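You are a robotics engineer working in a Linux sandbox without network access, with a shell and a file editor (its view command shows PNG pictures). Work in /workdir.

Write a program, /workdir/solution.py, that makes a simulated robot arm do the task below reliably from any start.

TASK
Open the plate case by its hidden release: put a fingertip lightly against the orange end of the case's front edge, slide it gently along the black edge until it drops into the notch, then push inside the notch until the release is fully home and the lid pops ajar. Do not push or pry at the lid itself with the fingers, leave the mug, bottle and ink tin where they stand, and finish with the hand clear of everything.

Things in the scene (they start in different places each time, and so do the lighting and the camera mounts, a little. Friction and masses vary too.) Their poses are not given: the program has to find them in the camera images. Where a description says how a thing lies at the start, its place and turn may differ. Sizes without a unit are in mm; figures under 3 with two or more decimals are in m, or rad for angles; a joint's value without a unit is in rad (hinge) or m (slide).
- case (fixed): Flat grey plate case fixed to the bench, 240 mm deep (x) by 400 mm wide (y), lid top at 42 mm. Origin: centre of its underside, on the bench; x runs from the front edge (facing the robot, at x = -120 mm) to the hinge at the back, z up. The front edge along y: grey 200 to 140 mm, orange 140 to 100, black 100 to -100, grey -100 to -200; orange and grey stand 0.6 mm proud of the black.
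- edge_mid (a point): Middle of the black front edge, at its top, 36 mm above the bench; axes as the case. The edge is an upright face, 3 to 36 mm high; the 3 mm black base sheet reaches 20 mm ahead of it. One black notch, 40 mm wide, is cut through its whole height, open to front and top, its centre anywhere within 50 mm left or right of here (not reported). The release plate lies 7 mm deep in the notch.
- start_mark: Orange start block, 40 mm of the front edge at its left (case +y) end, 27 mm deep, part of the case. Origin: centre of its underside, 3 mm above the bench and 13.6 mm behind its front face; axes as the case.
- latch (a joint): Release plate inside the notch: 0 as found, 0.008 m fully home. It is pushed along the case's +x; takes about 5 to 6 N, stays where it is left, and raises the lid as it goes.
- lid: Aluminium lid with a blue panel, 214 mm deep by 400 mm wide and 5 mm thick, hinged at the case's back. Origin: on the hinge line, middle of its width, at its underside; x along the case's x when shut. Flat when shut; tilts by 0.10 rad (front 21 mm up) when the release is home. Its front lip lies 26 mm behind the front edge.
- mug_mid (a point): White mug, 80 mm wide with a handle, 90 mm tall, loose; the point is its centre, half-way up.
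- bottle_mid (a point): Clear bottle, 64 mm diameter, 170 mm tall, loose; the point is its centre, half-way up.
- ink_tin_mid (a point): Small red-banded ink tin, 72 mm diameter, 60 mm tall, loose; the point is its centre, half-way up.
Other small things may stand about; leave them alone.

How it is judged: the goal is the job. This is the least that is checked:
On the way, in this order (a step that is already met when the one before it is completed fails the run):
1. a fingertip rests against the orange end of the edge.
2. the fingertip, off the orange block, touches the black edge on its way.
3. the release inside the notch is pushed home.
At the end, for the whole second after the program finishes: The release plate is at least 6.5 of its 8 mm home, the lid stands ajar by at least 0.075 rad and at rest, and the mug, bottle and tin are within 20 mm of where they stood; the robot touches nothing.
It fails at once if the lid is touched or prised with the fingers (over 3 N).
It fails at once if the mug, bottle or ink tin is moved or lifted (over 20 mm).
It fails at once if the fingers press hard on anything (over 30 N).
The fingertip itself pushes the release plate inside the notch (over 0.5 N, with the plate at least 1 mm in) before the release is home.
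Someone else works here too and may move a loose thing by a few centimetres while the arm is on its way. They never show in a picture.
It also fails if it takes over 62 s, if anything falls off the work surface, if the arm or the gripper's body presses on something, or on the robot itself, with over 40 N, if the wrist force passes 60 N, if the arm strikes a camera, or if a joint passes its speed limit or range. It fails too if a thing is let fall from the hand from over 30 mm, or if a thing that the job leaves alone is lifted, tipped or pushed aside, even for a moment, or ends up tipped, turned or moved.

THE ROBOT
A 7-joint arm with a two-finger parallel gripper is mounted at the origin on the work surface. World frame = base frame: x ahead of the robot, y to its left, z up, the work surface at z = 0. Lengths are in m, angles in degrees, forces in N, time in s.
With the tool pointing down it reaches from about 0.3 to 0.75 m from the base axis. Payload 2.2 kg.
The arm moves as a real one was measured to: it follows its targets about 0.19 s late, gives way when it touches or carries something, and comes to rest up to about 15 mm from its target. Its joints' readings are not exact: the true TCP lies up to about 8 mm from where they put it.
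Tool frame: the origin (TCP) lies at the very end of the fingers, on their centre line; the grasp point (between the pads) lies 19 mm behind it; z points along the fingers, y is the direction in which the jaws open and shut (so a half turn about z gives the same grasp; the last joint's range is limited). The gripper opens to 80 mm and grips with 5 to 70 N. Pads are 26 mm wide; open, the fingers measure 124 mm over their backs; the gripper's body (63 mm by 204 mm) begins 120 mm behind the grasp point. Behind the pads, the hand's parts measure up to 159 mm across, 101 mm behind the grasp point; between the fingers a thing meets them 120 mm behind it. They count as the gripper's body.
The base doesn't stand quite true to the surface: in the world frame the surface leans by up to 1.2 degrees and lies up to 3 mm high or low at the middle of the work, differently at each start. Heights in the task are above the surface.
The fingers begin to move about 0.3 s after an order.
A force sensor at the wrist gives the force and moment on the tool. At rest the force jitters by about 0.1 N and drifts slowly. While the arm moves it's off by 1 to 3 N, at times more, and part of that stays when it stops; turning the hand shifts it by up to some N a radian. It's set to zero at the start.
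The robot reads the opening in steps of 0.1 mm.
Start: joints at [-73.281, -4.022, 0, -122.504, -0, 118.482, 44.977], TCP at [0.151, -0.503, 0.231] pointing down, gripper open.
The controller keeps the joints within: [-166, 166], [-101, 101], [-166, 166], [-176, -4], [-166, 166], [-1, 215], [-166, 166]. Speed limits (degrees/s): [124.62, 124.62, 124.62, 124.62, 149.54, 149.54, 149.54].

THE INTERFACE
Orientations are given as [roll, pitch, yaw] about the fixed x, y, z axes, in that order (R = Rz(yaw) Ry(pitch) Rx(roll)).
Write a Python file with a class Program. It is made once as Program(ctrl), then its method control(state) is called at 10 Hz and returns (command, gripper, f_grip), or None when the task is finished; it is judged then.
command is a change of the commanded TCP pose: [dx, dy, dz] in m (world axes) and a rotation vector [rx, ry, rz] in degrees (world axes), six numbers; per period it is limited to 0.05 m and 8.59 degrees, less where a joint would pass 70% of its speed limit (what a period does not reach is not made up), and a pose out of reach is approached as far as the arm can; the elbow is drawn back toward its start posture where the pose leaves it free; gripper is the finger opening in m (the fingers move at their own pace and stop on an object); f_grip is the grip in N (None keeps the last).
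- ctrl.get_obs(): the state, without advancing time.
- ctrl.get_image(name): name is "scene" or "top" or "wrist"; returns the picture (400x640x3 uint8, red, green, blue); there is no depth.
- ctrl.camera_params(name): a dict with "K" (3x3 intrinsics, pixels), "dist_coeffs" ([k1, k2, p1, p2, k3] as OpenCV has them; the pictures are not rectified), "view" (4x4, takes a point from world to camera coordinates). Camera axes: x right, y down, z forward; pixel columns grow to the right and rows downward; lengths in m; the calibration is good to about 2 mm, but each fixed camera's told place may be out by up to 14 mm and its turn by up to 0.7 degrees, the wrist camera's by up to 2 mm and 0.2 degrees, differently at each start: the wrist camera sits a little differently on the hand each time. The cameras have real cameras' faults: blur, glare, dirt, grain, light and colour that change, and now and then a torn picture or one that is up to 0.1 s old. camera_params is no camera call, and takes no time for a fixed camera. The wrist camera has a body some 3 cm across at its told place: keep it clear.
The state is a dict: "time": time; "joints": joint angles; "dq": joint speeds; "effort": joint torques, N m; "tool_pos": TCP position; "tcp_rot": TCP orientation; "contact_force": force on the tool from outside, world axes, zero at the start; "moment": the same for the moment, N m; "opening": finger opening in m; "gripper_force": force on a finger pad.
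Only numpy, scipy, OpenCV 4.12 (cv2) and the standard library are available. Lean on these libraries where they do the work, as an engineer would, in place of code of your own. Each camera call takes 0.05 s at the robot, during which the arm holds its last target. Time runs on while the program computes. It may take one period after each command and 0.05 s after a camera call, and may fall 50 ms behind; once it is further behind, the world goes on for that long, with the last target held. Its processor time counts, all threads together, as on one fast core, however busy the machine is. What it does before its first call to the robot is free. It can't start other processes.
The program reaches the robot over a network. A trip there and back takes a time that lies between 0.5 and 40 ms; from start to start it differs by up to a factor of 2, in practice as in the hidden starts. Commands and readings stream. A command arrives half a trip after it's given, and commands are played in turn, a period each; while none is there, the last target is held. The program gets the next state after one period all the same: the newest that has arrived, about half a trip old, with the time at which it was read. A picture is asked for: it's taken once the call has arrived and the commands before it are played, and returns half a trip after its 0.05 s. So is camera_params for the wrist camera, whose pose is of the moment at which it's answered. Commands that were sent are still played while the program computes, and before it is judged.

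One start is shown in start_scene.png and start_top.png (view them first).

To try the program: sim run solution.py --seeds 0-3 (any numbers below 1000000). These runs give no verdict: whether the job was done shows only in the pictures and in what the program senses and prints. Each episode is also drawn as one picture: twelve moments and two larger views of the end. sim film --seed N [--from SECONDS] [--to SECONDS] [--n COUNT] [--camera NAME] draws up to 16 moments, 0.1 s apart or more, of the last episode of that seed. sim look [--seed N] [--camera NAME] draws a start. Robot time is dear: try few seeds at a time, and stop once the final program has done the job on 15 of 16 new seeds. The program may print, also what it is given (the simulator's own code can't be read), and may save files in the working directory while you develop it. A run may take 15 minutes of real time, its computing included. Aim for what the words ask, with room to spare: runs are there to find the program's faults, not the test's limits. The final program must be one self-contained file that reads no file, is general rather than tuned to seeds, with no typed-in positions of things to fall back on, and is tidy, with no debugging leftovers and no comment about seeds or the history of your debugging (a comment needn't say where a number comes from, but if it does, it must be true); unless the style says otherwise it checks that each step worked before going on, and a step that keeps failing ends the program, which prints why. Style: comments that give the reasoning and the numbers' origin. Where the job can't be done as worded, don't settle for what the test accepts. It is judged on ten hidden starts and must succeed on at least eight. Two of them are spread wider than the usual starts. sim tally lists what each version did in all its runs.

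View /workdir/start_scene.png

View /workdir/start_top.png

```bash
cd /workdir; ls -la; sim --help; sim run --help; sim look --help; sim film --help; nproc
```

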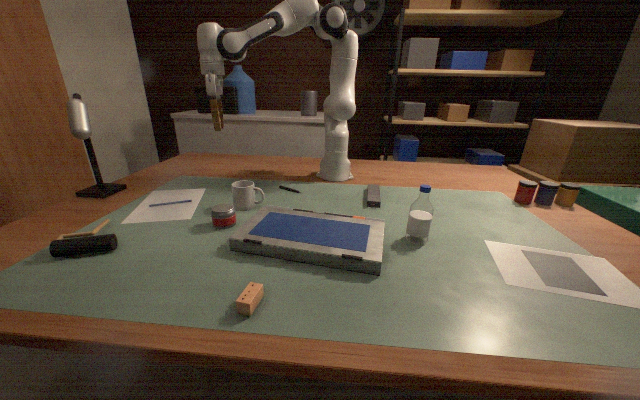

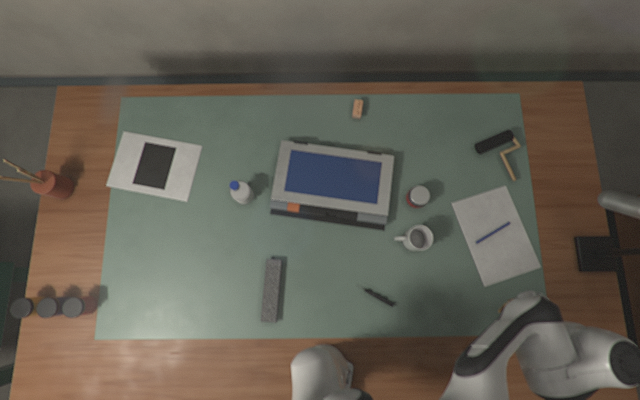

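```text
total 840
drwxr-xr-x  3 agent agent   4096 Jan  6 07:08 .
drwxr-xr-x 23 root  root    4096 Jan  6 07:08 ..
drwxr-xr-x  2 agent agent   4096 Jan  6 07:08 pics
-rw-r--r--  1 agent agent 492126 Jan  1  1970 start_scene.png
-rw-r--r--  1 agent agent 349984 Jan  1  1970 start_top.png
usage: sim [-h] {run,look,film,tally} ...

positional arguments:
  {run,look,film,tally}

options:
  -h, --help            show this help message and exit
usage: sim run [-h] [--seeds SEEDS] [--film] program

positional arguments:
  program

options:
  -h, --help     show this help message and exit
  --seeds SEEDS
  --film
usage: sim look [-h] [--seed SEED] [--camera CAMERA]

options:
  -h, --help       show this help message and exit
  --seed SEED
  --camera CAMERA
usage: sim film [-h] [--seed SEED] [--from START] [--to STOP] [--n N]
                [--camera CAMERA]

options:
  -h, --help       show this help message and exit
  --seed SEED
  --from START
  --to STOP
  --n N
  --camera CAMERA
4
```

```bash
cd /workdir; for s in 1 2 3 4 5 6; do sim look --seed $s --camera top; done; sim look --seed 1 --camera wrist; ls pics; python3 -c "import matplotlib, PIL; print('ok')"; sim tally
```

```text
picture: /workdir/pics/look_1.png
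picture: /workdir/pics/look_2.png
picture: /workdir/pics/look_3.png
picture: /workdir/pics/look_4.png
picture: /workdir/pics/look_5.png
picture: /workdir/pics/look_6.png
picture: /workdir/pics/look_7.png
look_1.png
look_2.png
look_3.png
look_4.png
look_5.png
look_6.png
look_7.png
no runs yet
Traceback (most recent call last):
  File "<string>", line 1, in <module>
    import matplotlib, PIL; print('ok')
    ^^^^^^^^^^^^^^^^^^^^^^
ModuleNotFoundError: No module named 'matplotlib'
```

```bash
cd /workdir; python3 -c "
import cv2,numpy as np
I=[cv2.imread(f'pics/look_{i}.png') for i in range(1,8)]
print([i.shape for i in I])
cv2.imwrite('m.png',np.vstack([np.hstack(I[0:2]),np.hstack(I[2:4]),np.hstack(I[4:6])]))"
```

View /workdir/m.png

View /workdir/pics/look_7.png

```text
[(400, 640, 3), (400, 640, 3), (400, 640, 3), (400, 640, 3), (400, 640, 3), (400, 640, 3), (400, 640, 3)]
```

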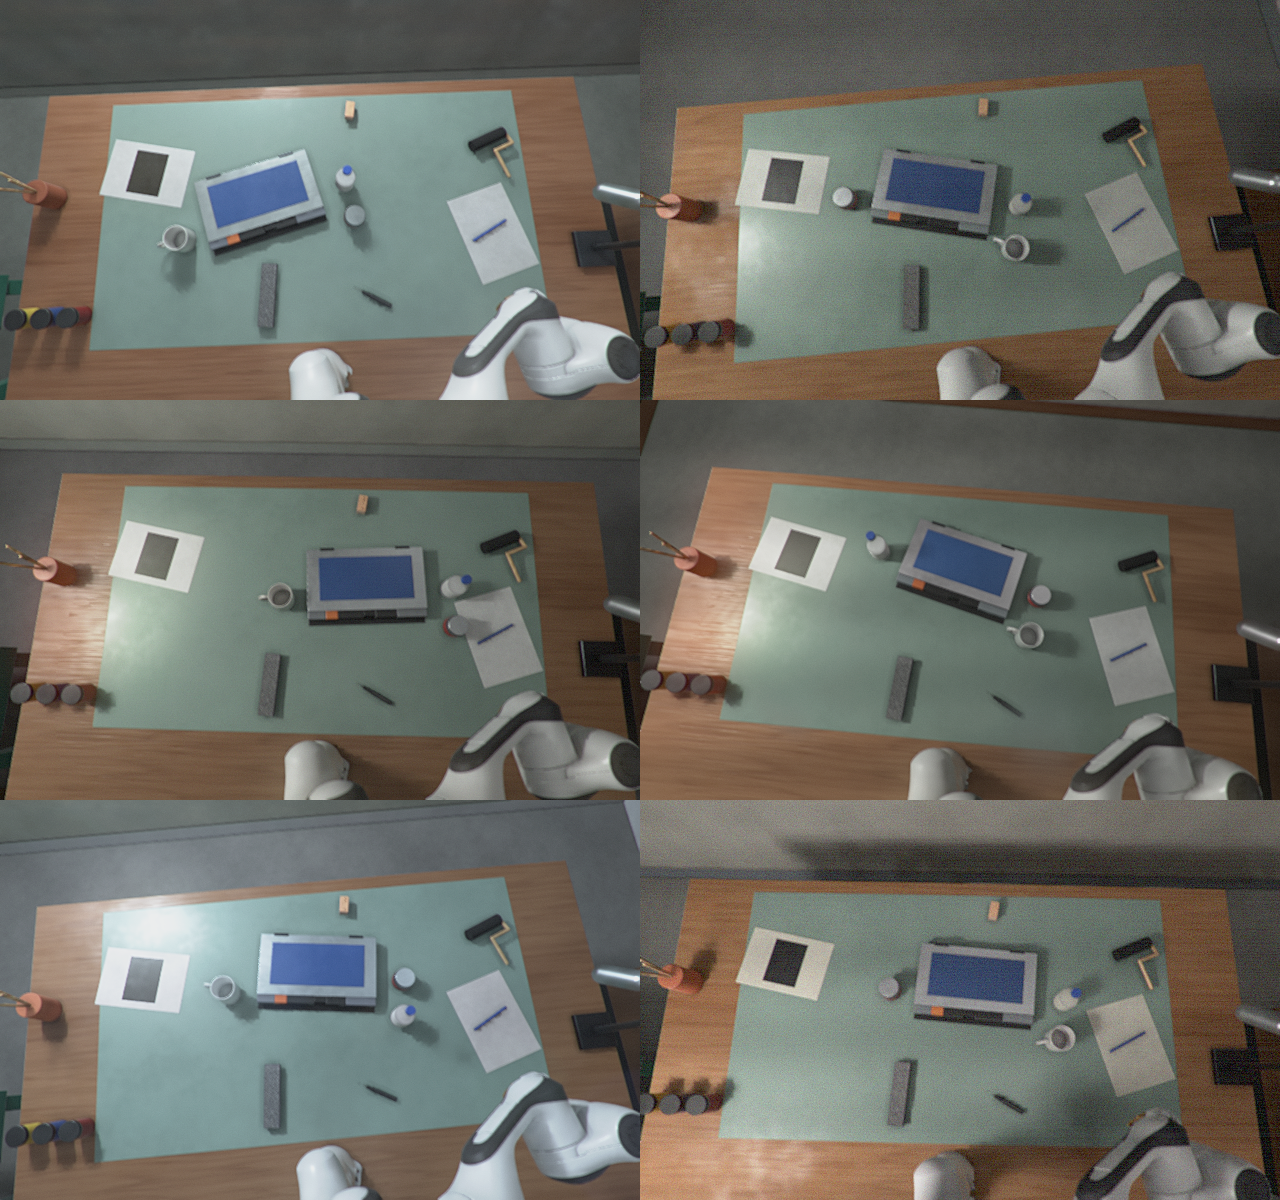

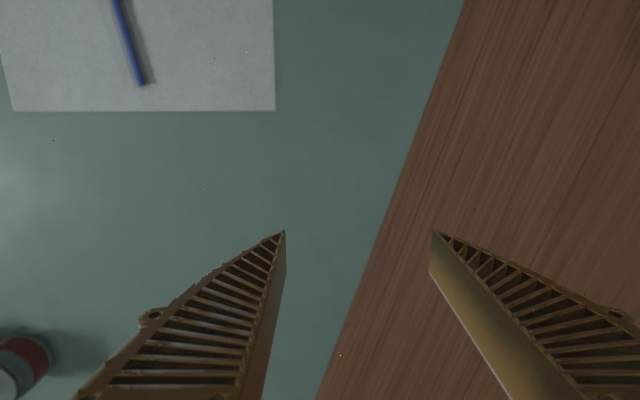

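```bash
cd /workdir; mkdir -p d; cat > ex1.py <<'E'
import numpy as np, cv2, pickle, time
from scipy.spatial.transform import Rotation as Rot
np.set_printoptions(precision=4,suppress=True,linewidth=200)
class Program:
    def __init__(s,ctrl):
        s.c=ctrl; s.g=s.run(); s.log=[]; s.shots=[]; s.st=None
    def control(s,st):
        s.st=st
        return next(s.g,None)
    def shot(s,n):
        im=s.c.get_image(n); p=s.c.camera_params(n)
        s.shots.append((n,im,p,s.c.get_obs()))
    def go(s,p,R,T,hold=10):
        p0=s.p.copy();R0=s.R; rv=(R*R0.inv()).as_rotvec(); n=int(T*10)
        for i in range(1,n+1+hold):
            u=min(1,i/n);u=u*u*(3-2*u)
            pn=p0+u*(np.array(p)-p0);Rn=Rot.from_rotvec(u*rv)*R0
            c=np.r_[pn-s.p,(Rn*s.R.inv()).as_rotvec(degrees=True)]
            s.p=pn;s.R=Rn;s.log.append((s.st,pn,Rn.as_rotvec()))
            yield c,0.0,40
        print(s.st['time'],s.p,s.st['tool_pos']-s.p,(Rot.from_euler('xyz',s.st['tcp_rot'],degrees=True)*s.R.inv()).as_rotvec(degrees=True),s.st['contact_force'],s.st['joints'])
    def run(s):
        print(s.st)
        for n in('top','scene','wrist'):
            s.shot(n);print(n,s.shots[-1][2],np.linalg.inv(s.shots[-1][2]['view']))
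        s.p=np.array(s.st['tool_pos']);s.R=Rot.from_euler('xyz',s.st['tcp_rot'],degrees=True)
        R0=s.R
        yield from s.go(s.p+[0,0,.07],R0,1,0)
        Rd=Rot.from_euler('z',73.28,degrees=True)*R0
        yield from s.go([.4,-.25,.3],Rot.from_euler('z',40,degrees=True)*R0,2,0)
        yield from s.go([.45,0,.25],Rd,2)
        for n in('top','scene','wrist'): s.shot(n)
        Rt=Rot.from_euler('y',-25,degrees=True)*Rd
        yield from s.go([.45,0.05,.15],Rt,2)
        for n in('top','scene','wrist'): s.shot(n)
        yield from s.go([.45,0.05,.10],Rt,2)
        for n in('top','scene','wrist'): s.shot(n)
        yield from s.go([.45,-.05,.10],Rt,5)
        yield from s.go([.47,-.05,.10],Rt,3)
        yield from s.go([.45,-.05,.10],Rt,3)
        yield from s.go([.45,-.05,.08],Rt,3)
        yield from s.go([.45,.05,.08],Rt,5)
        yield from s.go([.45,.0,.12],Rot.from_euler('z',90,degrees=True)*Rd,3)
        for n in('top','scene','wrist'): s.shot(n)
        pickle.dump((s.log,s.shots),open('d/ex1.pkl','wb'))
E
sim run ex1.py --seeds 3
```

```text
seed 3: ran (42.56 s)
  peaks (forces smoothed over 0.04 s; joint_speed as a share of its limit): {'wrist_N': 0.85, 'joint_speed': 0.31}
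  printed:
    {'time': 0.0, 'joints': array([ -73.2779,   -3.9779,    0.002 , -122.4649,    0.0002,  118.4843,   44.9772]), 'dq': array([ 0.0043,  0.0413, -0.0317, -0.0618, -0.0196, -0.1013,  0.0056]), 'effort': array([ -0.5772, -27.6685,  -0.6898,  22.6216,   0.552 ,   2.3974,   0.0423]), 'tool_pos': array([ 0.1511, -0.503 ,  0.231 ]), 'tcp_rot': array([-180.    ,    0.0027,  -73.2761]), 'contact_force': array([0., 0., 0.]), 'moment': array([-0.0016, -0.0023, -0.0035]), 'gripper_force': 0.0, 'opening': 0.080496}
    top {'K': array([[366.73,   0.  , 320.78],
           [  0.  , 366.79, 191.74],
           [  0.  ,   0.  ,   1.  ]]), 'dist_coeffs': array([-0.0328,  0.0366, -0.0002,  0.    , -0.0126]), 'view': array([[ 0.0234, -0.9997, -0.0062, -0.0157],
           [-0.9771, -0.0215, -0.2115,  0.549 ],
           [ 0.2113,  0.011 , -0.9774,  1.1641],
           [ 0.    ,  0.    ,  0.    ,  1.    ]])} [[ 0.0234 -0.9771  0.2113  0.2908]
     [-0.9997 -0.0215  0.011  -0.0167]
     [-0.0062 -0.2115 -0.9774  1.2538]
     [ 0.      0.      0.      1.    ]]
    scene {'K': array([[273.2963,   0.    , 319.5   ],
           [  0.    , 273.2963, 199.5   ],
           [  0.    ,   0.    ,   1.    ]]), 'dist_coeffs': array([-0.0058,  0.0002,  0.    ,  0.    ,  0.    ]), 'view': array([[-0.055 ,  0.9985, -0.0046,  0.0516],
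           [ 0.4657,  0.0215, -0.8847, -0.2121],
           [-0.8833, -0.0508, -0.4661,  1.3431],
           [ 0.    ,  0.    ,  0.    ,  1.    ]])} [[-0.055   0.4657 -0.8833  1.2879]
     [ 0.9985  0.0215 -0.0508  0.0213]
     [-0.0046 -0.8847 -0.4661  0.4387]
     [ 0.      0.      0.      1.    ]]
    wrist {'K': array([[359.0667,   0.    , 320.3333],
           [  0.    , 358.7333, 201.2833],
           [  0.    ,   0.    ,   1.    ]]), 'dist_coeffs': array([-0.0533,  0.0614, -0.0001,  0.0003, -0.0201]), 'view': array([[-0.9575, -0.2886, -0.0003,  0.0213],
           [-0.2785,  0.9238,  0.2627,  0.4736],
           [-0.0756,  0.2516, -0.9649,  0.5611],
           [ 0.    ,  0.    ,  0.    ,  1.    ]])} [[-0.9575 -0.2785 -0.0756  0.1947]
     [-0.2886  0.9238  0.2516 -0.5725]
     [-0.0003  0.2627 -0.9649  0.417 ]
     [ 0.      0.      0.      1.    ]]
    1.2417 [ 0.1511 -0.503   0.301 ] [ 0.0009 -0.0029 -0.015 ] [-0.4036 -0.121   0.0002] [0.0879 0.0959 0.7319] [ -73.278    -5.9092    0.002  -116.5516   -0.0001  111.0611   44.9771]
    3.2417 [ 0.4  -0.25  0.3 ] [-0.0098 -0.0116 -0.0028] [-1.0133  0.9569 -2.002 ] [ 0.2406 -0.1842 -0.448 ] [ -48.9492  -16.3018   14.389  -125.13      2.7768  109.0661   44.2185]
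    6.2417 [0.45 0.   0.25] [-0.0017  0.0017  0.002 ] [ 0.4658  0.7515 -0.5004] [-0.5111 -0.0788  0.0531] [ -13.9434  -18.0798   12.8242 -133.5016    4.851   114.9975   41.6309]
    9.4917 [0.45 0.05 0.15] [ 0.0013 -0.0032 -0.0028] [-0.2675  1.1871  0.6176] [-0.3914  0.0307 -0.4669] [  -2.9329  -23.4795   11.9109 -166.2962    4.851   166.7931   48.8064]
    12.7417 [0.45 0.05 0.1 ] [-0.0007  0.0002 -0.0003] [0.1119 0.8927 0.3466] [-0.3951 -0.041  -0.3814] [  -6.4824  -14.3462   16.0835 -168.1843    4.1428  178.1955   50.4937]
    19.0 [ 0.45 -0.05  0.1 ] [-0.0034 -0.0004 -0.0023] [-0.0242  0.8866 -0.2116] [ 0.073  -0.1286 -0.325 ] [   4.6429  -14.2695  -12.2553 -168.6614    4.2684  178.6215   33.053 ]
    23.0 [ 0.47 -0.05  0.1 ] [-0.0058  0.0002 -0.0016] [ 0.0767  0.667  -0.1818] [-0.2699 -0.1101 -0.2412] [   6.6227  -11.4583  -12.9717 -165.6998    7.5748  178.6996   30.9891]
    27.0 [ 0.45 -0.05  0.1 ] [ 0.0036  0.0007 -0.0067] [ 0.1336  1.2713 -0.229 ] [-0.2074 -0.0878 -0.4466] [   5.865   -12.1162  -12.2942 -167.1251    7.7381  178.8458   30.829 ]
    31.0 [ 0.45 -0.05  0.08] [ 0.0003  0.0007 -0.0003] [ 0.2452  0.7659 -0.1072] [-0.0472 -0.1164 -0.1866] [  14.0795   -9.8318  -20.2573 -168.0393    9.7989  182.9232   28.6152]
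    37.0 [0.45 0.05 0.08] [-0.0039 -0.0002 -0.0046] [-0.3794  1.031   1.206 ] [-0.4988 -0.1523 -0.4039] [ -14.2732   -9.4224   26.3196 -168.4799   12.4679  183.5729   43.6848]
    41.0 [0.45 0.   0.12] [-0.0002  0.0052 -0.0019] [ 0.9115 -0.8759 -1.2037] [-0.4214 -0.3998 -0.0309] [   6.3383   -8.0775   -6.1652 -145.7272    0.0474  138.5847  -43.6312]
seed 3 drawn, picture: /workdir/pics/film_1_3.png
1 run
```

```bash
cd /workdir; python3 -c "
import cv2,numpy as np,pickle
log,sh=pickle.load(open('d/ex1.pkl','rb'))
I=[s[1][...,::-1] for s in sh]
cv2.imwrite('m.png',np.vstack([np.hstack(I[3*k+1:3*k+3]) for k in (1,2,3,4)]))"
```

View /workdir/m.png

View /workdir/pics/film_1_3.png

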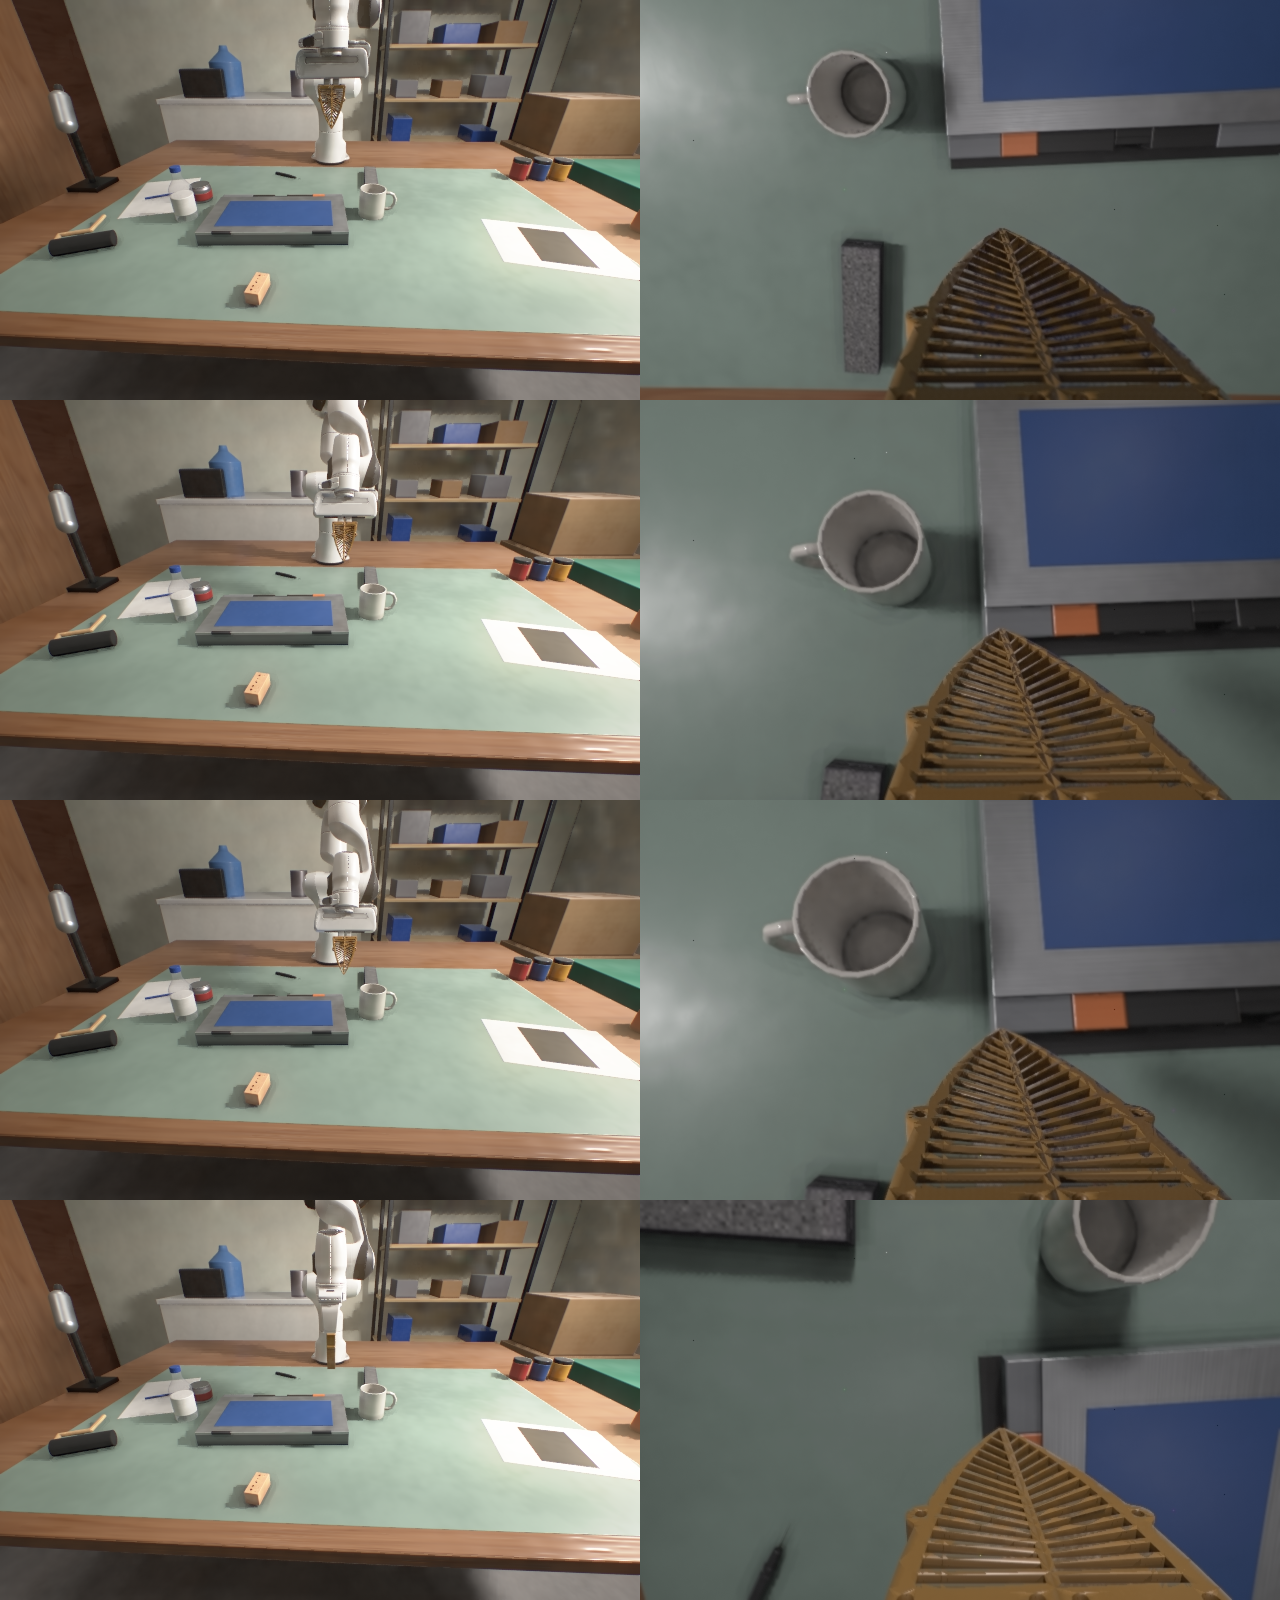

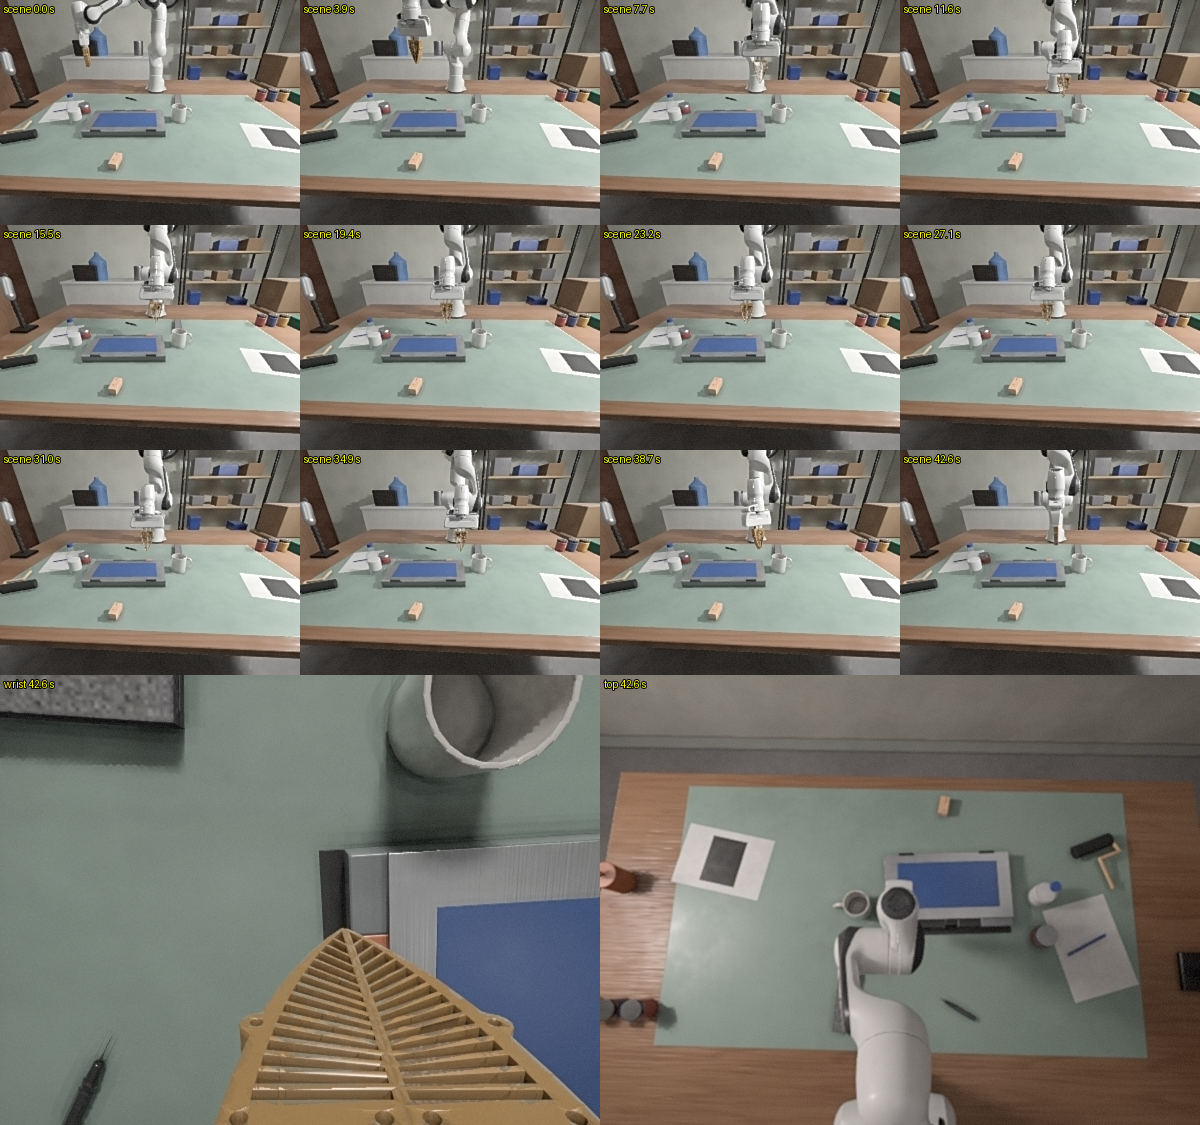

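```bash
cd /workdir; cat > util.py <<'E'
import cv2,numpy as np,pickle
from scipy.spatial.transform import Rotation as Rot
np.set_printoptions(precision=4,suppress=True,linewidth=200)
def plot(series,fn,W=1400,H=220):
    out=[]
    cols=[(0,0,220),(0,150,0),(220,0,0),(0,0,0),(200,0,200),(0,160,200)]
    for name,t,Y in series:
        Y=np.array(Y,float).reshape(len(t),-1);t=np.array(t)
        im=np.full((H,W,3),255,np.uint8);lo,hi=np.nanmin(Y),np.nanmax(Y);hi+=1e-6
        fx=lambda v:(60+(v-t[0])/(t[-1]-t[0])*(W-70));fy=lambda v:(H-18-(v-lo)/(hi-lo)*(H-36))
        st=10**np.floor(np.log10((hi-lo)/2.5));st*=[1,2,5][int((hi-lo)/st>8)+int((hi-lo)/st>16)]
        for v in np.arange(np.ceil(lo/st)*st,hi,st):
            cv2.line(im,(60,int(fy(v))),(W,int(fy(v))),(220,)*3);cv2.putText(im,f'{v:.4g}',(2,int(fy(v))+4),0,.4,(0,0,0))
        for v in np.arange(np.ceil(t[0]),t[-1],2):
            cv2.line(im,(int(fx(v)),0),(int(fx(v)),H-15),(220,)*3);cv2.putText(im,f'{v:.0f}',(int(fx(v))-6,H-3),0,.4,(0,0,0))
        for k in range(Y.shape[1]):
            cv2.polylines(im,[np.c_[fx(t),fy(Y[:,k])].astype(np.int32)],0,cols[k],1,16)
        cv2.putText(im,name,(70,14),0,.5,(0,0,0));out.append(im)
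    cv2.imwrite(fn,np.vstack(out))
def back(p,uv,z):
    T=np.linalg.inv(p['view']);n=cv2.undistortPoints(np.array(uv,float).reshape(-1,1,2),p['K'],p['dist_coeffs']).reshape(-1,2)
    d=np.c_[n,np.ones(len(n))]@T[:3,:3].T
    return T[:3,3]+d*((z-T[2,3])/d[:,2])[:,None]
E
python3 -c "
from util import *
log,sh=pickle.load(open('d/ex1.pkl','rb'))
log=[l for l in log if l[0]['time']>10]
t=[l[0]['time'] for l in log];P=np.array([l[0]['tool_pos'] for l in log]);C=np.array([l[1] for l in log]);F=[l[0]['contact_force'] for l in log]
plot([('cmd',t,(C-[.45,0,.1])*1e3),('err',t,(P-C)*1e3),('F',t,F),('M',t,[l[0]['moment'] for l in log])],'m.png')
for n,im,p,st in sh:
  if n=='wrist':
    T=np.linalg.inv(p['view']);R=Rot.from_euler('xyz',st['tcp_rot'],degrees=True).as_matrix()
    print(R.T@(T[:3,3]-st['tool_pos']),(R.T@T[:3,:3]).ravel(),st['opening'])
    for x in(0,.013):
      q=st['tool_pos']+R@[x,0,0];q=p['view']@np.r_[q,1];print(p['K']@q[:3]/q[2])
print(back(sh[5][2],[[341,101],[361,134],[397,132],[398,155],[363,157],[306,135]],.04))
print(back(sh[0][2],[[319,196],[320,159],[412,157],[414,196],[331,216]],.04))
a=sh[-2][1][70:180,290:380,::-1];b=sh[4][1][30:140,290:380,::-1];c=sh[8][1][170:280,320:410,::-1];d=sh[8][1][170:280,530:620,::-1]
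cv2.imwrite('m2.png',cv2.resize(np.hstack([a,b,c,d]),None,fx=4.5,fy=4.5,interpolation=cv2.INTER_CUBIC))
"
```

View /workdir/m.png

View /workdir/m2.png

```text
[ 0.0791 -0.0217 -0.186 ] [ 0.0009 -0.9649 -0.2626  1.      0.0009 -0.      0.0003 -0.2626  0.9649] 0.080496
[359.2982 250.4897   1.    ]
[359.9945 228.4802   1.    ]
[ 0.0791 -0.0217 -0.186 ] [ 0.0009 -0.9649 -0.2626  1.      0.0009 -0.      0.0003 -0.2626  0.9649] 0.000516
[359.2983 250.4868   1.    ]
[359.9946 228.4771   1.    ]
[ 0.0791 -0.0217 -0.186 ] [ 0.0009 -0.9649 -0.2626  1.      0.0009 -0.      0.0003 -0.2626  0.9649] 0.000516
[359.2974 250.4867   1.    ]
[359.9937 228.477    1.    ]
[ 0.0791 -0.0217 -0.186 ] [ 0.0009 -0.9649 -0.2626  1.      0.0009 -0.      0.0003 -0.2626  0.9649] 0.000516
[359.2973 250.4889   1.    ]
[359.9936 228.4794   1.    ]
[ 0.0791 -0.0217 -0.186 ] [ 0.0009 -0.9649 -0.2626  1.      0.0009 -0.      0.0003 -0.2626  0.9649] 0.000516
[359.2943 250.4884   1.    ]
[359.9904 228.4791   1.    ]
[[ 0.5279  0.0047  0.04  ]
 [ 0.4928 -0.0174  0.04  ]
 [ 0.4949 -0.0567  0.04  ]
 [ 0.4696 -0.059   0.04  ]
 [ 0.4675 -0.0202  0.04  ]
 [ 0.492   0.0427  0.04  ]]
[[ 0.5384  0.0027  0.04  ]
 [ 0.6688  0.0024  0.04  ]
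 [ 0.6831 -0.3156  0.04  ]
 [ 0.5455 -0.3183  0.04  ]
 [ 0.4712 -0.0391  0.04  ]]
```

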